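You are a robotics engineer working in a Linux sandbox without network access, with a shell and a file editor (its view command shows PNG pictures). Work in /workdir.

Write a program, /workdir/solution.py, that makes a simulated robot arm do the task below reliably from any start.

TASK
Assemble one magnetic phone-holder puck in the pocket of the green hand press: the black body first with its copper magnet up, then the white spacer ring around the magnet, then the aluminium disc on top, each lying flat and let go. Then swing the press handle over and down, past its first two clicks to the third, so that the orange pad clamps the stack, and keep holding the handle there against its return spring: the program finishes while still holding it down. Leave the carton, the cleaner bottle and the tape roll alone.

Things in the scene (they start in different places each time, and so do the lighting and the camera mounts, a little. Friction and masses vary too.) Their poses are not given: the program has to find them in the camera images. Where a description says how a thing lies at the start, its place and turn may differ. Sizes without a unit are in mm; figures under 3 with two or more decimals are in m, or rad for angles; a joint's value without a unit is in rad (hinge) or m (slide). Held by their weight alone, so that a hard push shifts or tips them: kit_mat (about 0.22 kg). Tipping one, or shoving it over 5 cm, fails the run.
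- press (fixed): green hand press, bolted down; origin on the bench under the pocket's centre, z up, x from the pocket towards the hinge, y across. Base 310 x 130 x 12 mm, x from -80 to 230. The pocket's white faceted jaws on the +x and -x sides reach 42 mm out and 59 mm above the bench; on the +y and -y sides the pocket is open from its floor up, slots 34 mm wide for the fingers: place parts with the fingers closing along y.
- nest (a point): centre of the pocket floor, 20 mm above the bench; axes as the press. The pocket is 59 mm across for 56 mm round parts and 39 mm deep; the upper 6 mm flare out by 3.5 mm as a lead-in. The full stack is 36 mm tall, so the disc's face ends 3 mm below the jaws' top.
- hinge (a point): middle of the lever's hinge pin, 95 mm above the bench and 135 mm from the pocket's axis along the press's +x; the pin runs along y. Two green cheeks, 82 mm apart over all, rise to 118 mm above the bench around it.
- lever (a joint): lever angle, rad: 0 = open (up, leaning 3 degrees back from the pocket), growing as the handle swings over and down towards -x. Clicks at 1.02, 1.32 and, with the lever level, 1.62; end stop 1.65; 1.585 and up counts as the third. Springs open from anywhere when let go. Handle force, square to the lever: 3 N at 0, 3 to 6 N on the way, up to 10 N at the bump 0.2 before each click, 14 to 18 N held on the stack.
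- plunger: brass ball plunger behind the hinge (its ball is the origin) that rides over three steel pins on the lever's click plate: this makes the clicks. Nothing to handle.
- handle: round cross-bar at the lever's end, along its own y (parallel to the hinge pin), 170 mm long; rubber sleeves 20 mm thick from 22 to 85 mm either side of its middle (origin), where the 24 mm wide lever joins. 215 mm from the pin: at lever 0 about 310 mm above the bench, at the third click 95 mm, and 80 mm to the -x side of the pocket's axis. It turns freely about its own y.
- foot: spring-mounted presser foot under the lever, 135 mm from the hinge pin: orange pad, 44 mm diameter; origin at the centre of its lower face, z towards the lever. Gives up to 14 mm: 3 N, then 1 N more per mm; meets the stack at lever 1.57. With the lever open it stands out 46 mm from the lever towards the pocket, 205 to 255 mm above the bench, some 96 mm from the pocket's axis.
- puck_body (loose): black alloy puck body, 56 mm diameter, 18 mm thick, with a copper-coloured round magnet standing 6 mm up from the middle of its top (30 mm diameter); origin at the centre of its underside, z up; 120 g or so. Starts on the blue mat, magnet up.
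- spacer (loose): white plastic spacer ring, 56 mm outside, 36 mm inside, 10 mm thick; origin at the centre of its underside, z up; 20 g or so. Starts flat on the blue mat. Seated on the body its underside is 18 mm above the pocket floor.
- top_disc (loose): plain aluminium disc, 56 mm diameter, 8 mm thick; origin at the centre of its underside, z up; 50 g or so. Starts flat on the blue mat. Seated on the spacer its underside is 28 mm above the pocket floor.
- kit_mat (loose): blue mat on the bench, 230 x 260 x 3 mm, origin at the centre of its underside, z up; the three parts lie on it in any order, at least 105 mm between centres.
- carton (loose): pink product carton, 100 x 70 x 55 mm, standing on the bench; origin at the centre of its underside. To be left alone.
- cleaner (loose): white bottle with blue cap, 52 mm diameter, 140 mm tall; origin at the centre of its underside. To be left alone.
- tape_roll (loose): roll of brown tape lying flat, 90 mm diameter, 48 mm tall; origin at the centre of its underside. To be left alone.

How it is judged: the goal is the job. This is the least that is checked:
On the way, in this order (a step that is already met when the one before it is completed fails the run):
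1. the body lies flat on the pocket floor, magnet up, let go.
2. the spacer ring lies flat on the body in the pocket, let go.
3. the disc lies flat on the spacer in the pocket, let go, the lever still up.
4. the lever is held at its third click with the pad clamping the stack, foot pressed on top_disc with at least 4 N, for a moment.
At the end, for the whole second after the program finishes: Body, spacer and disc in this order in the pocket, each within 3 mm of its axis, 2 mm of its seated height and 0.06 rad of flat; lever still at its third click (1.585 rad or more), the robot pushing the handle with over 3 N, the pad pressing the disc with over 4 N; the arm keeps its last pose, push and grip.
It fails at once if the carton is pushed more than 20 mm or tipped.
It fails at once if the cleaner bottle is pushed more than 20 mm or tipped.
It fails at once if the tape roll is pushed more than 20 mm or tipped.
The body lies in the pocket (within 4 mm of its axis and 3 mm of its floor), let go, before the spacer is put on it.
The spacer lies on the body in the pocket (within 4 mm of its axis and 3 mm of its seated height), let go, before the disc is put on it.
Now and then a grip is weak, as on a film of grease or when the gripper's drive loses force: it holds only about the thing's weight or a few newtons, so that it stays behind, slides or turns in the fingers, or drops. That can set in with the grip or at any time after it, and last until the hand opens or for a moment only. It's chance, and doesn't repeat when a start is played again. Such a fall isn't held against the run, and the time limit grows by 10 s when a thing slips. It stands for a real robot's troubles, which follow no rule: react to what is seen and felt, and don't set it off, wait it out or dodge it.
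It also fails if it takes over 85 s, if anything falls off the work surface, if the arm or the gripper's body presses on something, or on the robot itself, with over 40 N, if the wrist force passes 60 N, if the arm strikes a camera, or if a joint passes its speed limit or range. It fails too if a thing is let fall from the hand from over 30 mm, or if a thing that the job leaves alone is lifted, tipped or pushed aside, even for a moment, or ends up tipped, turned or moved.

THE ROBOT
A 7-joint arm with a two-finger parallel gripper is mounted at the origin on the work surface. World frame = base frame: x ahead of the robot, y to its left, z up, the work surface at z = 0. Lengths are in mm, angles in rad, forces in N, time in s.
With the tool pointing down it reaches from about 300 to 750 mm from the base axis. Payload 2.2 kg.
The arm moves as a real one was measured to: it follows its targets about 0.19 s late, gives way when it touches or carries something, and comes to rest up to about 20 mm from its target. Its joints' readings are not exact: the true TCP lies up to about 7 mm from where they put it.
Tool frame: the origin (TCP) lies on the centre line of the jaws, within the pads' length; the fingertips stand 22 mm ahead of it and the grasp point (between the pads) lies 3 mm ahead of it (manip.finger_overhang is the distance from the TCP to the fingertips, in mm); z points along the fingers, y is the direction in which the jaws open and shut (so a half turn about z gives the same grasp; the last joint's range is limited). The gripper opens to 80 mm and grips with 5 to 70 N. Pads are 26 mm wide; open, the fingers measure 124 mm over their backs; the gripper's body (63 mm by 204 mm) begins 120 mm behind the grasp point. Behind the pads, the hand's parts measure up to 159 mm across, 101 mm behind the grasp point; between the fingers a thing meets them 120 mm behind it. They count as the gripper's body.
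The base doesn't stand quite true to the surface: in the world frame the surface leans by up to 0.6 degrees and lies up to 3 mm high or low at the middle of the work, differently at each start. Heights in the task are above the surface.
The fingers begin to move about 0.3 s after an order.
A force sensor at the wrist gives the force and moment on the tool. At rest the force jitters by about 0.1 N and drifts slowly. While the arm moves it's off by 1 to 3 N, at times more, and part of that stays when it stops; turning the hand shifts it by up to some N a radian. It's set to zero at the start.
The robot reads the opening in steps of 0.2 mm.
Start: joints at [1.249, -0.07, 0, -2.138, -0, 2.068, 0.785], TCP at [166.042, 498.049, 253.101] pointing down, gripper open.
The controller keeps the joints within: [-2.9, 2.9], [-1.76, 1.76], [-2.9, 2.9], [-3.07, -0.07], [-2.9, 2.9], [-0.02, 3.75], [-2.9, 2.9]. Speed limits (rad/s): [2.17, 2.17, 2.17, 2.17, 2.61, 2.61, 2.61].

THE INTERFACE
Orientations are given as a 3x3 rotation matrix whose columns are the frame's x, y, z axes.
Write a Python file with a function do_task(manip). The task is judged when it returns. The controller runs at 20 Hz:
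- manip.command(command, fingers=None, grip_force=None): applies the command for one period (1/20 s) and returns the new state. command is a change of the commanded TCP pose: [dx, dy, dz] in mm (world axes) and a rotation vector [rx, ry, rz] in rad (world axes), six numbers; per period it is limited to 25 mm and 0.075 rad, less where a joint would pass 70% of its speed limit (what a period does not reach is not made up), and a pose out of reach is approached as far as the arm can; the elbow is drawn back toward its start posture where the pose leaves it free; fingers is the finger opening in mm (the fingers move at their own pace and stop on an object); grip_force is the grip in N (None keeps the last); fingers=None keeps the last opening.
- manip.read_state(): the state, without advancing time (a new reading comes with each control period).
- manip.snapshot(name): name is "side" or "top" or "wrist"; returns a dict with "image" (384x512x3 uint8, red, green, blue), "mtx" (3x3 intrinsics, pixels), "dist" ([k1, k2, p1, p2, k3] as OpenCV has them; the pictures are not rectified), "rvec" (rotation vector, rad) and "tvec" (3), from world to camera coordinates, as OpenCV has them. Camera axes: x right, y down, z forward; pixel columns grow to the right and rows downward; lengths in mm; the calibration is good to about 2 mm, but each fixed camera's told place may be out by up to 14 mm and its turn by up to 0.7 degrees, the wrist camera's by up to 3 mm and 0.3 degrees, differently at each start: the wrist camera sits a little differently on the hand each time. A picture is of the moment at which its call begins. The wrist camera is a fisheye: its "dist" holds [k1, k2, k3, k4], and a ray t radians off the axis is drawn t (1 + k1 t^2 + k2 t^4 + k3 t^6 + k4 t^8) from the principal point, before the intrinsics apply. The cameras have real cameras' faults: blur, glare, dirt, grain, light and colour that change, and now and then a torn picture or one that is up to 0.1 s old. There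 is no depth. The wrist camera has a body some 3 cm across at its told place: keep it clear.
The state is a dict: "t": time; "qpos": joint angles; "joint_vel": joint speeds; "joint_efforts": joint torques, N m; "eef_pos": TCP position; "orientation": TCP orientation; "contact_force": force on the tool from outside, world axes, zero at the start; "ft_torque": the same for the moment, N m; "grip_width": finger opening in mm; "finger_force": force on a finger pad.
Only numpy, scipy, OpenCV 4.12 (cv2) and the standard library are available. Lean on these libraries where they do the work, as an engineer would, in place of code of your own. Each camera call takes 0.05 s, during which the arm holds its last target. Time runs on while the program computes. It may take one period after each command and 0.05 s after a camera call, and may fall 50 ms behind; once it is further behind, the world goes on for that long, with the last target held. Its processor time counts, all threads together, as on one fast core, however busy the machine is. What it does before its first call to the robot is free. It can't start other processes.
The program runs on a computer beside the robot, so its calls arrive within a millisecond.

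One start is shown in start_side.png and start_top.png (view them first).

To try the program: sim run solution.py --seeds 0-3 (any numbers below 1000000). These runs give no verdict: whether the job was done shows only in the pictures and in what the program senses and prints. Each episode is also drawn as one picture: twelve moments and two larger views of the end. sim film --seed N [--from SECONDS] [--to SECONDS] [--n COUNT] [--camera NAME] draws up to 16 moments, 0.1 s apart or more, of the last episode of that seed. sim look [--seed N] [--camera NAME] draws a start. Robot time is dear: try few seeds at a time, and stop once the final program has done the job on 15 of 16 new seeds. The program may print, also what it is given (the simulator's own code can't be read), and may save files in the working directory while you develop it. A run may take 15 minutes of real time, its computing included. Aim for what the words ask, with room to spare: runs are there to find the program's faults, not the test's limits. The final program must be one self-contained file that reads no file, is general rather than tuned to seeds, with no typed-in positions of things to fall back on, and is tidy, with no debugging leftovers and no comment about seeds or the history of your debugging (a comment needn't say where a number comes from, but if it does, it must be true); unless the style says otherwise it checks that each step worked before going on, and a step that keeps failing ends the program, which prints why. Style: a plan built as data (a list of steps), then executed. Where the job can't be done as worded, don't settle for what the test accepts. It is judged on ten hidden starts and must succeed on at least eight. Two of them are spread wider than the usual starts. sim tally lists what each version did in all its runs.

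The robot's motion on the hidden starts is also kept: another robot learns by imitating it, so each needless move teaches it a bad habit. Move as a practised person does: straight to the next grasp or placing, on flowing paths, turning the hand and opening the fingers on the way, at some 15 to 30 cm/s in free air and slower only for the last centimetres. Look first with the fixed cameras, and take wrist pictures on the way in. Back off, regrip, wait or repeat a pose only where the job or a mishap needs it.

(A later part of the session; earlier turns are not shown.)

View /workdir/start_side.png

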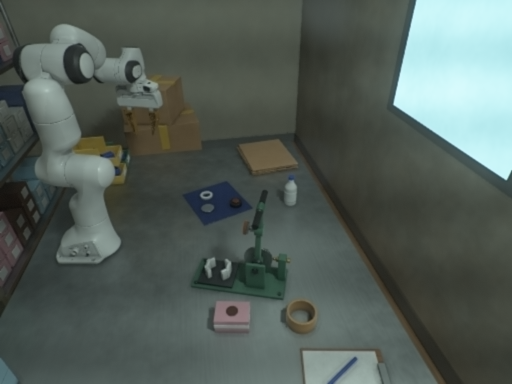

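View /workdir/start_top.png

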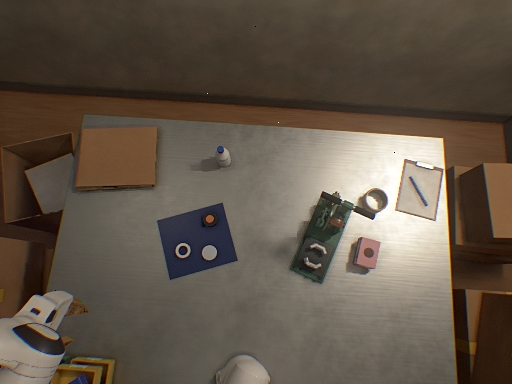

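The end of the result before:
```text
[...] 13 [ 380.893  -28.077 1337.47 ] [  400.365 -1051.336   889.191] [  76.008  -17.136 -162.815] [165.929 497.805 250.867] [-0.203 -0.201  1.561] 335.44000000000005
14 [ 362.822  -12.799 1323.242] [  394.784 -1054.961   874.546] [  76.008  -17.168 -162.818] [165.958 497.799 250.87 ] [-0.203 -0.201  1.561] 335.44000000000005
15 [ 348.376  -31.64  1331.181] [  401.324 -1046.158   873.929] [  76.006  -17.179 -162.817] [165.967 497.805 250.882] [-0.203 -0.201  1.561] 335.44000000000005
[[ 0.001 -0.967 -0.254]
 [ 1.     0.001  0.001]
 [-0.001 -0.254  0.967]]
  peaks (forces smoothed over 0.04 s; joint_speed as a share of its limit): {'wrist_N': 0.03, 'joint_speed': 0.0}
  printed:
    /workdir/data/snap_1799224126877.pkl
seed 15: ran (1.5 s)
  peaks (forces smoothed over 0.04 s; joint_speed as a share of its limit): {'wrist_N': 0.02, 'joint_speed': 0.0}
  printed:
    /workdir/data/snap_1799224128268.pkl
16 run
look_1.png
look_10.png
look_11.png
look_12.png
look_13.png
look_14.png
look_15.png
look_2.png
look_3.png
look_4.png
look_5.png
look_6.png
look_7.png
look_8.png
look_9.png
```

```bash
cd /workdir; cat > dev/ortho.py <<'E'
import pickle,cv2,numpy as np
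def ortho(s,z,x0=250,x1=850,y0=-450,y1=450,res=1.5):
    X,Y=np.meshgrid(np.arange(x1,x0,-res),np.arange(y1,y0,-res),indexing='ij')
    P=np.stack([X,Y,np.full_like(X,z)],-1).reshape(-1,3)
    uv=cv2.projectPoints(P,np.array(s['rvec'],float),np.array(s['tvec'],float),np.array(s['mtx'],float),np.array(s['dist'],float))[0].reshape(X.shape+(2,)).astype(np.float32)
    return cv2.remap(s['image'],uv,None,cv2.INTER_CUBIC)
if __name__=='__main__':
    im=[ortho(pickle.load(open('data/s%d.pkl'%s,'rb'))['top'],20) for s in range(12)]
    cv2.imwrite('dev/o.png',np.vstack([np.hstack(im[i*3:i*3+3]) for i in range(4)])[...,::-1])
E
python3 dev/ortho.py
```

View /workdir/dev/o.png

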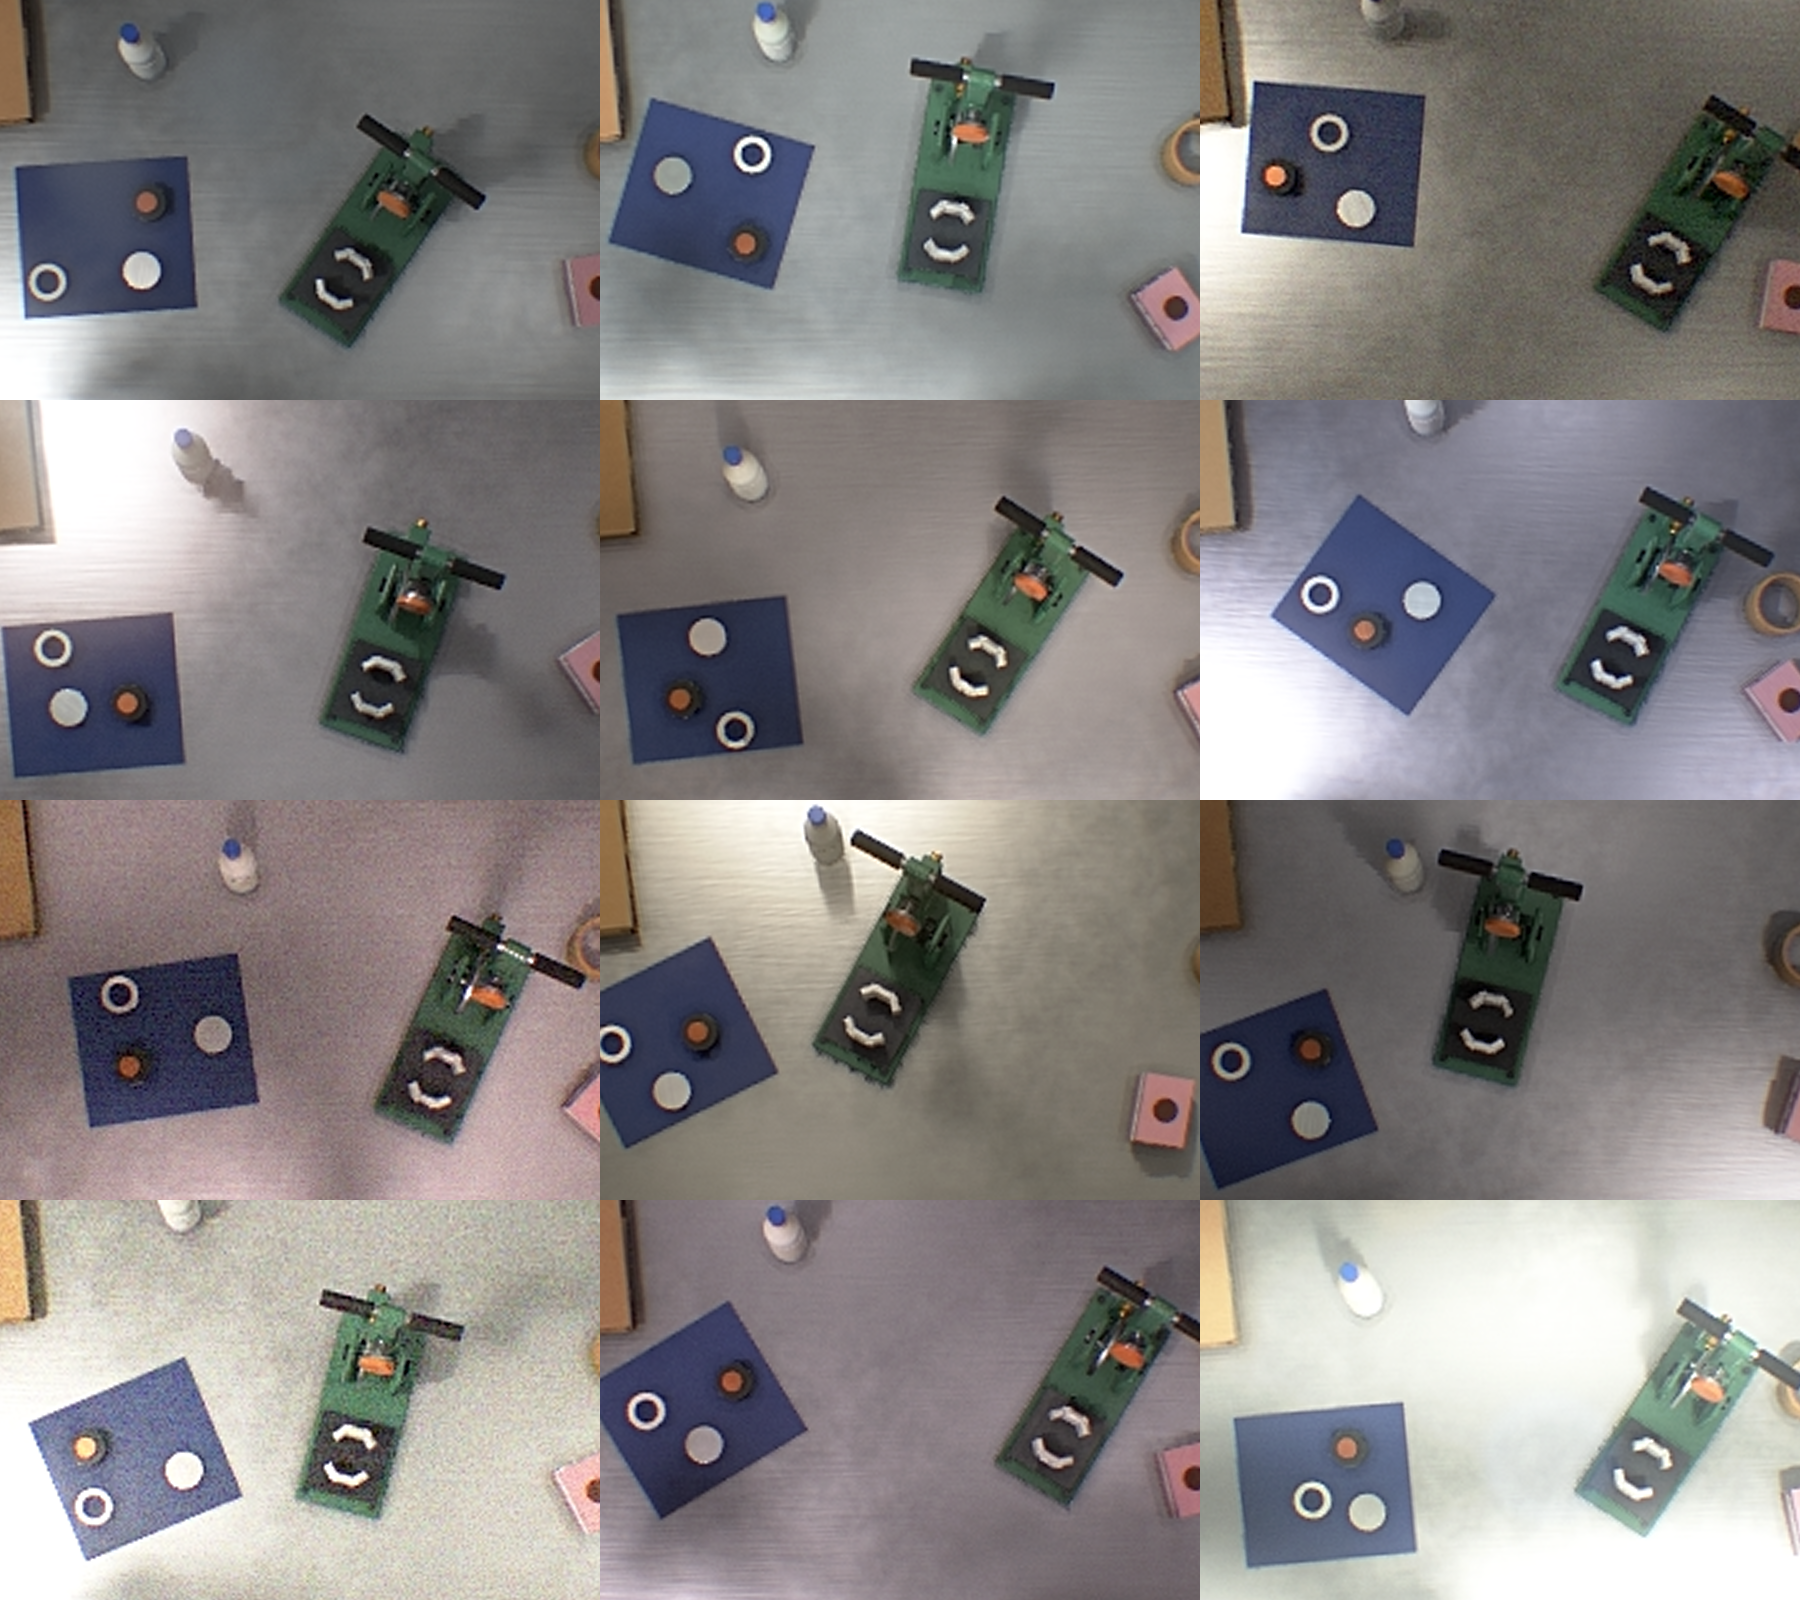

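```bash
cd /workdir; cat > dev/top.py <<'E'
import cv2, numpy as np
from scipy.spatial.transform import Rotation

class Picture:
    def __init__(self, shot, fisheye=False):
        self.image = shot["image"]
        self.mtx = np.array(shot["mtx"], float)
        self.dist = np.array(shot["dist"], float)
        self.rot = Rotation.from_rotvec(np.ravel(shot["rvec"])).as_matrix()
        self.centre = -self.rot.T @ np.ravel(shot["tvec"])
        self.fisheye = fisheye

    def project(self, points):
        local = ((points.reshape(-1, 3) - self.centre) @ self.rot.T).reshape(-1, 1, 3)
        model = cv2.fisheye if self.fisheye else cv2
        pixels = model.projectPoints(local, np.zeros(3), np.zeros(3), self.mtx, self.dist)[0]
        return pixels.reshape(points.shape[:-1] + (2,))

    def plan_view(self, centre, half, step):
        n = int(round(half / step / 4))
        coarse = (np.arange(2 * n + 2) - n - 0.5) * 4 * step
        dx, dy = np.meshgrid(coarse, coarse)
        pixels = self.project(centre + np.dstack([dx, dy, 0 * dx])).astype(np.float32)
        pixels = cv2.resize(pixels, None, fx=4, fy=4)[4:-4, 4:-4]
        return cv2.remap(self.image, np.ascontiguousarray(pixels), None, cv2.INTER_LINEAR).astype(np.float32)

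def grid(size, step, yaw=0.0):
    axis = (np.arange(size) - (size - 1) / 2) * step
    x, y = np.meshgrid(axis, axis)
    c, s = np.cos(yaw), np.sin(yaw)
    return c * x + s * y, c * y - s * x

def tints(view):
    r, g, b = np.moveaxis(np.log(view + 12), -1, 0)
    return b - r, g - np.maximum(r, b), (r+g+b)/3

def survey(pic):
    step=3.0; c0=np.array([450.,0,10])
    view=cv2.GaussianBlur(pic.plan_view(c0,600,step),(0,0),0.8)
    lit=(view.max(2)<240)&(view.min(2)>30)
    n=view.shape[0]; lit[:, :n//4]=0; lit[:, 3*n//4:]=0
    grey=np.median(view[lit]/view[lit].mean(1,keepdims=True),0)
    view/=grey
    blue,green,lum=tints(view)
    return view,blue,green,lum
if __name__=='__main__':
    import pickle
    rows=[]
    for s in (0,2,5,6,8,9,11,12,13,14):
        v,b,g,l=survey(Picture(pickle.load(open('data/s%d.pkl'%s,'rb'))['top']))
        f=lambda a:cv2.cvtColor(np.clip(a,0,255).astype(np.uint8),cv2.COLOR_GRAY2RGB)
        rows.append(np.hstack([np.clip(v,0,255).astype(np.uint8)[:,80:360],f(128+b*150)[:,80:360],f(128+g*300)[:,80:360]]))
    cv2.imwrite('dev/o.png',np.hstack([np.vstack(rows[:5]),np.vstack(rows[5:])])[...,::-1])
E
python3 dev/top.py
```

View /workdir/dev/o.png

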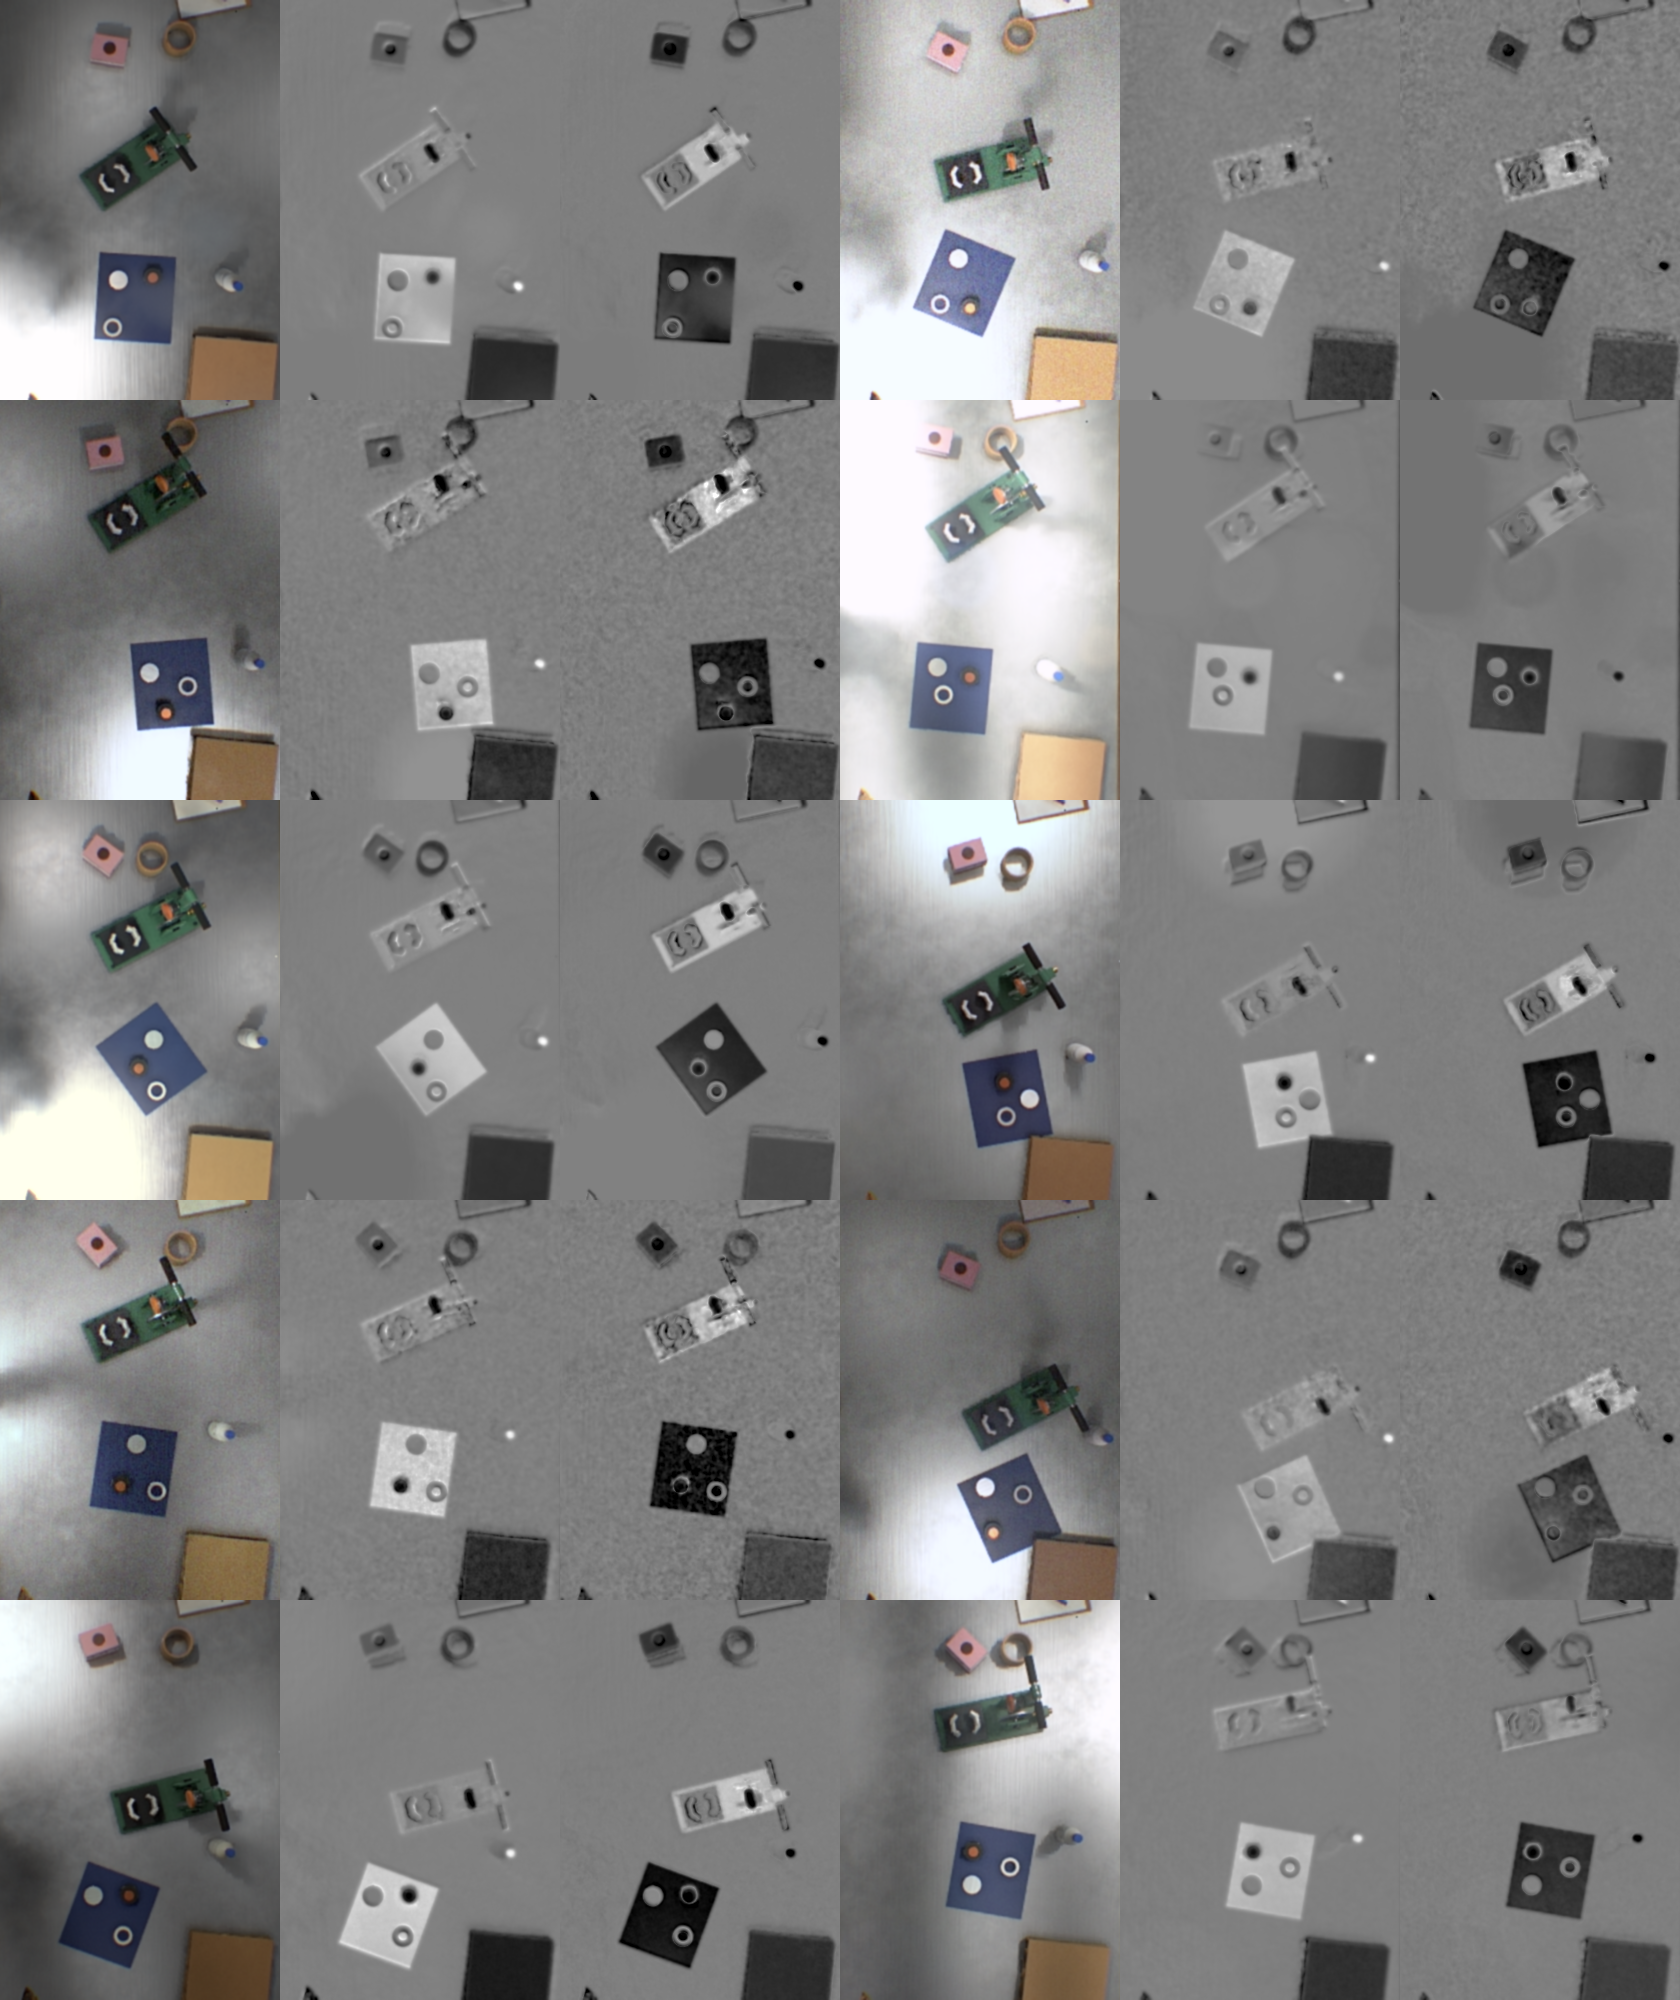

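```bash
cd /workdir; python3 - <<'E'
s=open('dev/top.py').read()
s=s[:s.index('def survey')]
s+='''
def correlate(layers, templates, mask):
    """Normalised correlation of several image layers at once with their templates."""
    mask = mask.astype(np.float32); count = mask.sum()
    product = energy = norm = 0
    for layer, template in zip(layers, templates):
        template = ((template - (template * mask).sum() / count) * mask).astype(np.float32)
        product = product + cv2.filter2D(layer, -1, template)
        energy = energy + cv2.filter2D(layer * layer, -1, mask) - cv2.filter2D(layer, -1, mask) ** 2 / count
        norm += (template ** 2).sum()
    return product / np.sqrt(norm * (np.maximum(energy, 0) + 0.003 * count))

def peak(score, centre, step):
    row, col = np.unravel_index(np.argmax(score), score.shape)
    return centre[:2] + (np.array([col, row]) - (len(score) - 1) / 2) * step, score[row, col]

RINGS = {"body": ((15, -1.6, 0.5), (28, -0.7, -0.4)), "spacer": ((18, 0, 0), (28, -0.7, 1.0)), "disc": ((28, -0.7, 0.9),)}
def part_scores(blue, lum, step):
    r = np.hypot(*grid(2 * int(40 / step) + 1, step))
    out = {}
    for name, rings in RINGS.items():
        inside = [r < ring[0] for ring in rings]
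        out[name] = correlate((blue, lum), [np.select(inside, [ring[k] for ring in rings]) for k in (1, 2)], r < 38)
    return out

def survey(pic):
    step=3.0; c0=np.array([450.,0,12])
    view=cv2.GaussianBlur(pic.plan_view(c0,600,step),(0,0),0.7)
    lit=(view.max(2)<240)&(view.min(2)>30)
    n=view.shape[0]; lit[:, :n//4]=0; lit[:, 3*n//4:]=0
    view/=np.median(view[lit]/view[lit].mean(1,keepdims=True),0).astype(np.float32)
    blue,green,lum=tints(view)
    sm=cv2.blur(blue,(5,5)); level=np.percentile(sm,98.5)
    _,lab,stats,_=cv2.connectedComponentsWithStats((sm>level/2).astype(np.uint8))
    k=1+np.argmax(stats[1:,4])
    mat=cv2.fillConvexPoly(np.zeros(blue.shape,np.uint8),cv2.convexHull(cv2.findNonZero((lab==k).astype(np.uint8))),1)
    sc=part_scores(blue,lum,step)
    res={k:peak(v*mat,c0,step) for k,v in sc.items()}
    x,y=grid(n,step)
    # press
    g=np.clip(cv2.blur(green,(3,3)),0,None); g=cv2.blur(g,(35,35))
    mid,_=peak(g,c0,step)
    c1=np.array([*mid,12.]); 
    view=pic.plan_view(c1,264,step); _,green,lum=tints(view)
    c2=np.array([*mid,55.]); _,_,lum2=tints(pic.plan_view(c2,264,step))
    def fit(yaw):
        x,y=grid(2*int(170/step)+1,step,yaw)
        base=(abs(y)<65)&(x>-80); plate=(abs(x)<60)&(abs(y)<55)
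        a=correlate((2*green,lum),(0.6*(base&~plate),-0.8*base),(x>-100)&(x<140)&(abs(y)<85)&(np.hypot(x,y)>50))
        x,y=grid(2*int(54/step)+1,step,yaw); r=np.hypot(x,y)
        b=correlate((lum2,),(1.0*((r>29.5)&(r<42)&(abs(y)<0.72*r)),),r<52)
        p,s=peak(a+b,c1,step)
        return s,yaw,p,a.max(),b.max()
    best=max((fit(a) for a in np.arange(-np.pi,np.pi,np.pi/12)),key=lambda f:f[0])
    best=max((fit(a) for a in best[1]+np.linspace(-.15,.15,16)),key=lambda f:f[0])
    return res,best,mat.sum()*9
if __name__=='__main__':
    import pickle,time
    np.set_printoptions(precision=1,suppress=True); cv2.setNumThreads(1)
    for s in range(16):
      for c in ('top','top2'):
        t=time.time();res,b,ar=survey(Picture(pickle.load(open('data/s%d.pkl'%s,'rb'))[c]))
        print(s,' '.join('%s %s %.2f'%(k,*v) for k,v in res.items()),'| %.2f yaw %.2f %s %.2f %.2f'%b,ar,'%.2f'%(time.time()-t))
'''
open('dev/top.py','w').write(s)
E
python3 dev/top.py
```

```text
0 body [547.5 232.5] 0.72 spacer [427.5 382.5] 0.78 disc [445.5 241.5] 0.83 | 1.51 yaw -0.61 [429. -63.] 0.76 0.75 62604 5.22
0 body [547.5 232.5] 0.72 spacer [427.5 382.5] 0.78 disc [445.5 241.5] 0.83 | 1.51 yaw -0.61 [429. -63.] 0.76 0.75 62613 5.48
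1 body [484.5 232.5] 0.86 spacer [619.5 223.5] 0.84 disc [589.5 343.5] 0.91 | 1.55 yaw -0.17 [498. -72.] 0.80 0.75 59607 5.63
1 body [484.5 232.5] 0.86 spacer [619.5 223.5] 0.84 disc [589.5 343.5] 0.92 | 1.55 yaw -0.17 [498. -72.] 0.80 0.75 59625 5.99
2 body [589.5 340.5] 0.66 spacer [652.5 259.5] 0.80 disc [538.5 220.5] 0.83 | 1.46 yaw -0.57 [ 453. -234.] 0.78 0.70 62352 4.89
2 body [589.5 340.5] 0.66 spacer [652.5 259.5] 0.80 disc [538.5 220.5] 0.84 | 1.47 yaw -0.59 [ 453. -234.] 0.77 0.71 62406 4.69
3 body [394.5 259.5] 0.76 spacer [478.5 373.5] 0.73 disc [388.5 352.5] 0.85 | 1.40 yaw -0.37 [ 420. -114.] 0.70 0.73 51174 5.34
3 body [394.5 259.5] 0.76 spacer [478.5 373.5] 0.73 disc [388.5 352.5] 0.85 | 1.40 yaw -0.37 [ 420. -114.] 0.70 0.72 51597 5.16
4 body [403.5 331.5] 0.83 spacer [355.5 250.5] 0.77 disc [496.5 292.5] 0.88 | 1.57 yaw -0.57 [ 447. -114.] 0.82 0.75 58914 4.58
4 body [403.5 331.5] 0.83 spacer [355.5 250.5] 0.77 disc [496.5 292.5] 0.88 | 1.57 yaw -0.57 [ 447. -114.] 0.82 0.75 58878 4.74
5 body [505.5 205.5] 0.80 spacer [559.5 274.5] 0.81 disc [550.5 118.5] 0.91 | 1.49 yaw -0.49 [ 462. -174.] 0.75 0.74 59013 5.03
5 body [505.5 205.5] 0.80 spacer [559.5 274.5] 0.81 disc [550.5 118.5] 0.91 | 1.49 yaw -0.49 [ 462. -174.] 0.75 0.74 59013 5.32
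6 body [451.5 256.5] 0.82 spacer [559.5 274.5] 0.78 disc [499.5 133.5] 0.88 | 1.48 yaw -0.45 [ 432. -198.] 0.77 0.71 60102 5.03
6 body [451.5 256.5] 0.82 spacer [559.5 274.5] 0.78 disc [499.5 133.5] 0.88 | 1.48 yaw -0.43 [ 432. -198.] 0.77 0.71 59967 5.40
7 body [502.5 304.5] 0.77 spacer [484.5 436.5] 0.77 disc [415.5 346.5] 0.87 | 1.46 yaw -0.49 [522.  39.] 0.78 0.68 59310 5.59
7 body [502.5 304.5] 0.77 spacer [484.5 436.5] 0.77 disc [415.5 346.5] 0.87 | 1.46 yaw -0.49 [522.  39.] 0.78 0.68 59319 5.11
8 body [478.5 286.5] 0.84 spacer [457.5 406.5] 0.77 disc [370.5 286.5] 0.87 | 0.63 yaw -0.03 [ 948. -831.] 0.34 0.39 60462 5.54
8 body [478.5 286.5] 0.84 spacer [457.5 406.5] 0.77 disc [370.5 286.5] 0.87 | 0.64 yaw -0.01 [ 951. -813.] 0.36 0.37 60462 5.14
9 body [478.5 325.5] 0.69 spacer [391.5 313.5] 0.74 disc [445.5 175.5] 0.86 | 1.48 yaw -0.27 [465. -72.] 0.76 0.73 60840 5.12
9 body [478.5 325.5] 0.70 spacer [391.5 313.5] 0.75 disc [445.5 175.5] 0.86 | 1.48 yaw -0.27 [465. -72.] 0.76 0.73 60750 5.29
10 body [577.5 253.5] 0.83 spacer [535.5 385.5] 0.79 disc [484.5 298.5] 0.86 | 1.55 yaw -0.53 [ 492. -237.] 0.83 0.73 60210 4.77
10 body [580.5 253.5] 0.83 spacer [535.5 385.5] 0.79 disc [484.5 298.5] 0.86 | 1.55 yaw -0.53 [ 492. -237.] 0.83 0.73 60309 5.34
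11 body [478.5 229.5] 0.86 spacer [400.5 283.5] 0.81 disc [382.5 202.5] 0.88 | 1.55 yaw -0.59 [ 444. -207.] 0.79 0.76 59742 5.86
11 body [478.5 229.5] 0.86 spacer [400.5 283.5] 0.80 disc [382.5 202.5] 0.88 | 1.49 yaw -0.59 [ 444. -207.] 0.77 0.74 59760 6.54
12 body [583.5 247.5] 0.84 spacer [589.5 349.5] 0.78 disc [658.5 295.5] 0.82 | 1.49 yaw -0.51 [498.  15.] 0.79 0.72 60282 7.41
12 body [583.5 247.5] 0.84 spacer [589.5 349.5] 0.78 disc [658.5 295.5] 0.82 | 1.49 yaw -0.51 [498.  15.] 0.79 0.73 60372 5.55
13 body [550.5 400.5] 0.67 spacer [637.5 283.5] 0.80 disc [526.5 262.5] 0.77 | 1.46 yaw -0.49 [555.  60.] 0.76 0.70 63306 5.08
13 body [550.5 400.5] 0.67 spacer [637.5 283.5] 0.80 disc [526.5 262.5] 0.77 | 1.46 yaw -0.49 [555.  60.] 0.77 0.70 63162 5.13
14 body [490.5 154.5] 0.81 spacer [598.5 202.5] 0.79 disc [484.5 253.5] 0.85 | 1.39 yaw -0.21 [ 462. -222.] 0.69 0.70 60597 4.98
14 body [487.5 154.5] 0.80 spacer [598.5 202.5] 0.79 disc [487.5 253.5] 0.84 | 1.36 yaw -0.21 [ 462. -222.] 0.67 0.70 60435 5.09
15 body [445.5 190.5] 0.83 spacer [571.5 220.5] 0.79 disc [496.5 283.5] 0.85 | 1.50 yaw -0.57 [465. -81.] 0.81 0.72 60156 5.71
15 body [445.5 190.5] 0.83 spacer [571.5 220.5] 0.79 disc [496.5 283.5] 0.85 | 1.50 yaw -0.57 [465. -81.] 0.81 0.71 60111 5.46
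```

```bash
cd /workdir; cat > dev/exp1.py <<'E'
import pickle, numpy as np
from scipy.spatial.transform import Rotation as Ro
def down(yaw):
    c,s=np.cos(yaw),np.sin(yaw); return np.array([[c,s,0],[s,-c,0],[0,0,-1.]])
def do_task(m):
    st=m.read_state(); log=[]; pics=[]
    cur=dict(p=np.array([166.042, 498.049, 253.101]),yaw=1.249)
    def step(p,yaw,f=None):
        s=m.command([*(p-cur['p']),0,0,yaw-cur['yaw']],fingers=f); cur.update(p=p,yaw=yaw); log.append((p,yaw,s))
    def go(p,yaw,T,hold=0.8,f=None,snap=True):
        p0,y0=cur['p'],cur['yaw']; n=int(T*20); p=np.array(p,float)
        for i in range(1,n+1):
            u=i/n; u=u*u*(3-2*u); step(p0+(p-p0)*u,y0+(yaw-y0)*u,f)
        for i in range(int(hold*20)): step(p,yaw)
        if snap:
            pics.append((m.snapshot('wrist'),m.read_state()))
            s=m.read_state(); print(p,np.round(s['eef_pos']-p,1),np.round(Ro.from_matrix(s['orientation']@down(yaw).T).as_rotvec(),3),np.round(s['contact_force'],1),np.round(s['qpos'],2))
    Y=np.pi-0.61
    go([547,232,150],Y,2.2)
    go([547,232,70],Y,0.8)
    go([445,241,70],Y,0.8)
    go([427,382,70],Y,0.9)
    go([427,382,150],Y,0.8,snap=False,hold=0)
    go([429,-63,170],Y,2.2,f=56)
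    go([429,-63,115],Y,0.8)
    go([431,-63,115],Y,0.2,hold=.6,snap=False)
    go([433,-63,115],Y,0.2,hold=.6,snap=False)
    go([429,-63,115],Y,0.2,hold=.6,snap=False)
    go([429,-63,370],Y,1.3,f=80)
    c,s=np.cos(-.61),np.sin(-.61)
    go([429+146*c+50*s,-63+146*s-50*c,390],Y-np.pi/2,1.6)
    pickle.dump((log,pics),open('data/exp1.pkl','wb'))
E
sim run dev/exp1.py --seeds 0; python3 - <<'E'
import pickle,cv2,numpy as np
log,pics=pickle.load(open('/workdir/data/exp1.pkl','rb'))
im=[p['image'] for p,s in pics]; im+=[im[0]*0]*(9-len(im))
cv2.imwrite('/workdir/dev/o.png',np.vstack([np.hstack(im[i*3:i*3+3]) for i in range(3)])[...,::-1])
E
```

View /workdir/dev/o.png

```text
seed 0: ran (21.9 s)
  peaks (forces smoothed over 0.04 s; joint_speed as a share of its limit): {'wrist_N': 1.45, 'joint_speed': 0.57}
  printed:
    [547. 232. 150.] [-6.8 -0.9 -4.9] [-0.004  0.008 -0.019] [-4.3 -2.2  0.1] [ 0.63  0.25 -0.24 -2.03  0.07  2.26 -1.37]
    [547. 232.  70.] [-3.7  0.3 -6.3] [-0.008  0.016 -0.018] [-4.6 -2.1  0.2] [ 0.53  0.39 -0.13 -2.05  0.07  2.42 -1.37]
    [445. 241.  70.] [ 0.9  1.7 -7.6] [0.001 0.025 0.011] [-4.3 -1.9  0.2] [ 0.56  0.2  -0.06 -2.35  0.04  2.53 -1.3 ]
    [427. 382.  70.] [-4.   1.2 -4.5] [0.021 0.    0.013] [-4.1 -1.8  0.1] [ 0.7   0.32  0.03 -2.16  0.01  2.49 -1.04]
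    [429. -63. 170.] [ 0.3  1.  -6.1] [-0.004  0.013 -0.017] [-3.8 -2.1 -0.2] [ 0.14 -0.22 -0.28 -2.54 -0.09  2.31 -1.8 ]
    [429. -63. 115.] [-3.5  0.5 -2.4] [-0.008  0.02  -0.014] [-4.5 -2.1  0.3] [ 0.03 -0.12 -0.17 -2.59 -0.05  2.46 -1.84]
    [429. -63. 370.] [ 1.7 -0.2 -7. ] [-0.007 -0.008 -0.017] [-4.6 -2.1 -0.2] [-0.09 -0.4  -0.05 -2.19 -0.02  1.8  -1.85]
    [ 520.0252376  -187.62105007  390.        ] [-0.  -1.8 -6.8] [-0.014 -0.009  0.022] [ 1.1 -0.1  0.1] [-0.32 -0.04 -0.02 -1.77 -0.01  1.74 -0.54]
seed 0 drawn, picture: /workdir/pics/film_18_0.png
1 run
```

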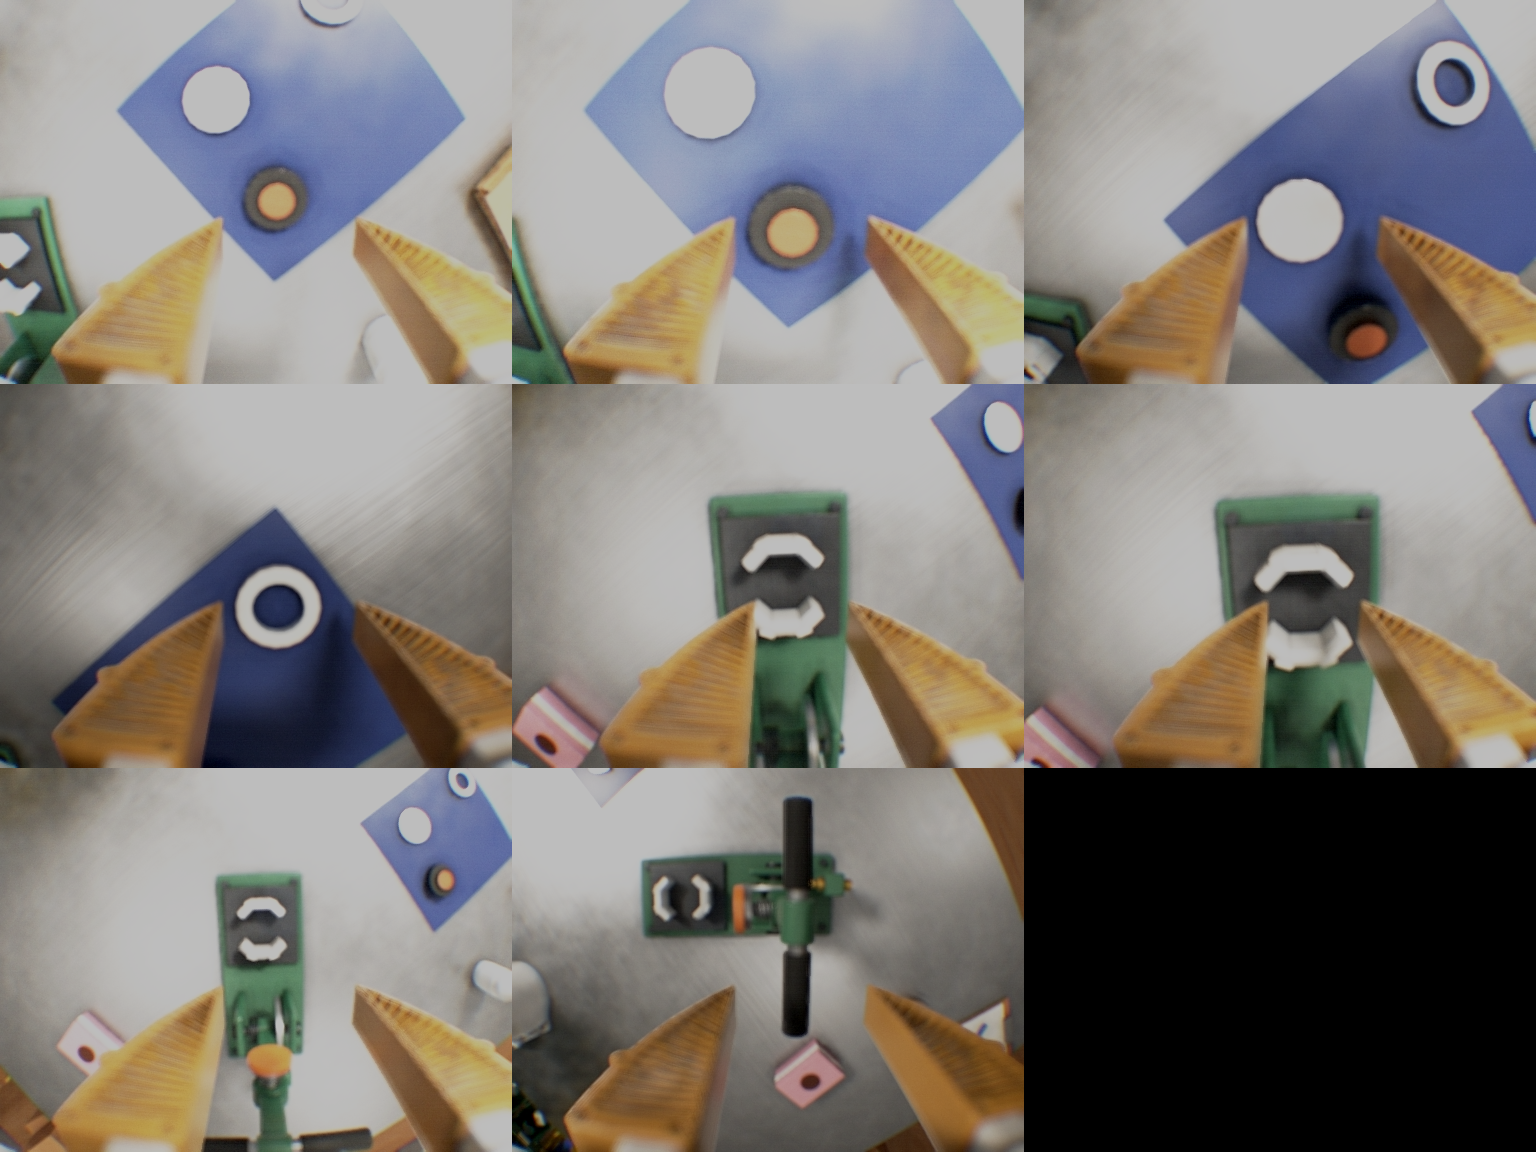

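```bash
cd /workdir; cat > dev/plot.py <<'E'
import cv2,numpy as np
def plot(panels,fn='/workdir/dev/o.png',W=1500,H=230):
    out=[]
    cols=[(0,0,220),(0,150,0),(220,0,0),(0,0,0),(200,0,200),(0,160,200),(160,160,0)]
    for name,t,Y in panels:
        Y=np.array(Y,float).reshape(len(t),-1); t=np.array(t); im=np.full((H,W,3),255,np.uint8)
        lo,hi=np.nanmin(Y),np.nanmax(Y); hi+=1e-9
        fx=lambda t_:50+(t_-t[0])/(t[-1]-t[0])*(W-60); fy=lambda y:H-15-(y-lo)/(hi-lo)*(H-30)
        st=10**np.floor(np.log10((hi-lo)/3)); st*= 5 if (hi-lo)/st>20 else 2 if (hi-lo)/st>9 else 1
        for y in np.arange(np.ceil(lo/st)*st,hi,st):
            cv2.line(im,(50,int(fy(y))),(W,int(fy(y))),(220,220,220)); cv2.putText(im,'%.3g'%round(y,6),(2,int(fy(y))+4),0,.4,(0,0,0))
        for x in np.arange(np.ceil(t[0]),t[-1]):
            cv2.line(im,(int(fx(x)),0),(int(fx(x)),H),(220,220,220)); cv2.putText(im,'%d'%x,(int(fx(x)),H-2),0,.4,(0,0,0))
        for k in range(Y.shape[1]):
            cv2.polylines(im,[np.int32(np.c_[fx(t),fy(Y[:,k])]*16)],False,cols[k],1,cv2.LINE_AA,4)
        cv2.putText(im,name,(60,14),0,.5,(0,0,0)); out.append(im)
    cv2.imwrite(fn,np.vstack(out))
E
cat > dev/a1.py <<'E'
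import pickle,numpy as np,sys
sys.path.insert(0,'dev')
from plot import plot
from exp1 import down,Ro
from scipy.optimize import least_squares
log,pics=pickle.load(open('data/exp1.pkl','rb'))
t=np.array([s['t'] for _,_,s in log]); C=np.array([p for p,_,_ in log]); Y=np.array([y for _,y,_ in log]); P=np.array([s['eef_pos'] for _,_,s in log])
print(np.unique(np.round(np.diff(t),3)))
def lag(C,d,tau):
    tt=np.arange(t[0],t[-1]+.01,.005); from scipy.signal import lfilter
    out=[]
    for k in range(C.shape[1]):
        u=np.interp(tt-d,t,C[:,k]); a=np.exp(-.005/tau); out.append(np.interp(t,tt,lfilter([1-a],[1,-a],u-u[0])+u[0]))
    return np.array(out).T
r=least_squares(lambda x:np.diff(lag(C,*x)-P,axis=0).ravel(),[.05,.1]); print(r.x)
E=P-lag(C,*r.x); Yl=lag(Y[:,None],*r.x)[:,0]
Re=[Ro.from_matrix(s['orientation']@down(y).T).as_rotvec() for y,(_,_,s) in zip(Yl,log)]
plot([('C',t,C),('err',t,E),('rot',t,Re),('F',t,[s['contact_force'] for _,_,s in log]),('vel',t,np.gradient(P,t,axis=0)),('w',t,[s['grip_width'] for _,_,s in log])])
for i in range(len(t)):
    if 13.3<t[i]<17: print(round(t[i],2),C[i].round(1),P[i].round(2))
E
python3 dev/a1.py
```

View /workdir/dev/o.png

```text
[0.05 0.1 ]
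[0.18307953 0.03582881]
13.35 [429. -63. 115.] [425.39 -62.57 112.45]
13.4 [429. -63. 115.] [425.41 -62.55 112.49]
13.45 [429. -63. 115.] [425.42 -62.56 112.52]
13.5 [429. -63. 115.] [425.44 -62.54 112.54]
13.55 [429. -63. 115.] [425.44 -62.54 112.56]
13.65 [429.3 -63.  115. ] [425.48 -62.53 112.62]
13.7 [430. -63. 115.] [425.47 -62.53 112.63]
13.75 [430.7 -63.  115. ] [425.5  -62.54 112.66]
13.8 [431. -63. 115.] [425.55 -62.48 112.68]
13.85 [431. -63. 115.] [425.61 -62.41 112.7 ]
13.9 [431. -63. 115.] [425.72 -62.32 112.75]
13.95 [431. -63. 115.] [425.8  -62.23 112.78]
14.0 [431. -63. 115.] [425.84 -62.17 112.81]
14.05 [431. -63. 115.] [425.86 -62.14 112.82]
14.1 [431. -63. 115.] [425.87 -62.12 112.84]
14.15 [431. -63. 115.] [425.9  -62.11 112.87]
14.2 [431. -63. 115.] [425.87 -62.11 112.85]
14.25 [431. -63. 115.] [425.89 -62.12 112.88]
14.3 [431. -63. 115.] [425.9  -62.15 112.91]
14.35 [431. -63. 115.] [425.91 -62.14 112.92]
14.4 [431. -63. 115.] [425.91 -62.16 112.94]
14.45 [431.3 -63.  115. ] [425.92 -62.15 112.95]
14.5 [432. -63. 115.] [425.93 -62.14 112.97]
14.55 [432.7 -63.  115. ] [425.93 -62.15 112.98]
14.6 [433. -63. 115.] [425.99 -62.11 113.  ]
14.65 [433. -63. 115.] [426.07 -62.04 113.02]
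14.7 [433. -63. 115.] [426.19 -61.98 113.08]
14.75 [433. -63. 115.] [426.28 -61.88 113.1 ]
14.8 [433. -63. 115.] [426.29 -61.85 113.11]
14.85 [433. -63. 115.] [426.32 -61.82 113.14]
14.9 [433. -63. 115.] [426.32 -61.81 113.14]
14.95 [433. -63. 115.] [426.35 -61.8  113.16]
15.0 [433. -63. 115.] [426.35 -61.82 113.17]
15.05 [433. -63. 115.] [426.36 -61.82 113.18]
15.1 [433. -63. 115.] [426.35 -61.83 113.18]
15.15 [433. -63. 115.] [426.35 -61.84 113.2 ]
15.2 [433. -63. 115.] [426.34 -61.86 113.2 ]
15.25 [432.4 -63.  115. ] [426.35 -61.85 113.19]
15.3 [431. -63. 115.] [426.35 -61.85 113.21]
15.35 [429.6 -63.  115. ] [426.34 -61.87 113.2 ]
15.4 [429. -63. 115.] [426.36 -61.95 113.23]
15.45 [429. -63. 115.] [426.34 -62.07 113.22]
15.5 [429. -63. 115.] [426.32 -62.23 113.23]
15.55 [429. -63. 115.] [426.29 -62.38 113.23]
15.6 [429. -63. 115.] [426.28 -62.48 113.24]
15.65 [429. -63. 115.] [426.27 -62.56 113.24]
15.7 [429. -63. 115.] [426.25 -62.58 113.24]
15.75 [429. -63. 115.] [426.27 -62.59 113.26]
15.8 [429. -63. 115.] [426.27 -62.58 113.26]
15.85 [429. -63. 115.] [426.29 -62.58 113.27]
15.9 [429. -63. 115.] [426.28 -62.55 113.27]
15.95 [429. -63. 115.] [426.29 -62.56 113.29]
16.0 [429. -63. 115.] [426.3  -62.53 113.29]
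16.05 [429.  -63.  116.1] [426.29 -62.51 113.29]
16.1 [429.  -63.  119.3] [426.31 -62.51 113.31]
16.15 [429.  -63.  124.4] [426.28 -62.51 113.29]
16.2 [429.  -63.  131.2] [426.33 -62.54 113.32]
16.25 [429.  -63.  139.7] [426.36 -62.56 113.42]
16.3 [429.  -63.  149.5] [426.95 -62.65 114.31]
16.35 [429.  -63.  160.5] [427.99 -62.74 116.65]
16.4 [429.  -63.  172.6] [428.75 -62.78 120.84]
16.45 [429.  -63.  185.5] [429.49 -62.83 127.26]
16.5 [429.  -63.  199.1] [430.36 -62.86 135.92]
16.55 [429.  -63.  213.3] [431.31 -62.95 146.64]
16.6 [429.  -63.  227.8] [432.24 -63.02 159.08]
16.65 [429.  -63.  242.5] [433.01 -63.11 172.88]
16.7 [429.  -63.  257.2] [433.56 -63.19 187.66]
16.75 [429.  -63.  271.7] [433.84 -63.24 203.07]
16.8 [429.  -63.  285.9] [433.87 -63.31 218.77]
16.85 [429.  -63.  299.5] [433.69 -63.33 234.52]
16.9 [429.  -63.  312.4] [433.32 -63.41 250.06]
16.95 [429.  -63.  324.5] [432.9  -63.45 265.27]
```

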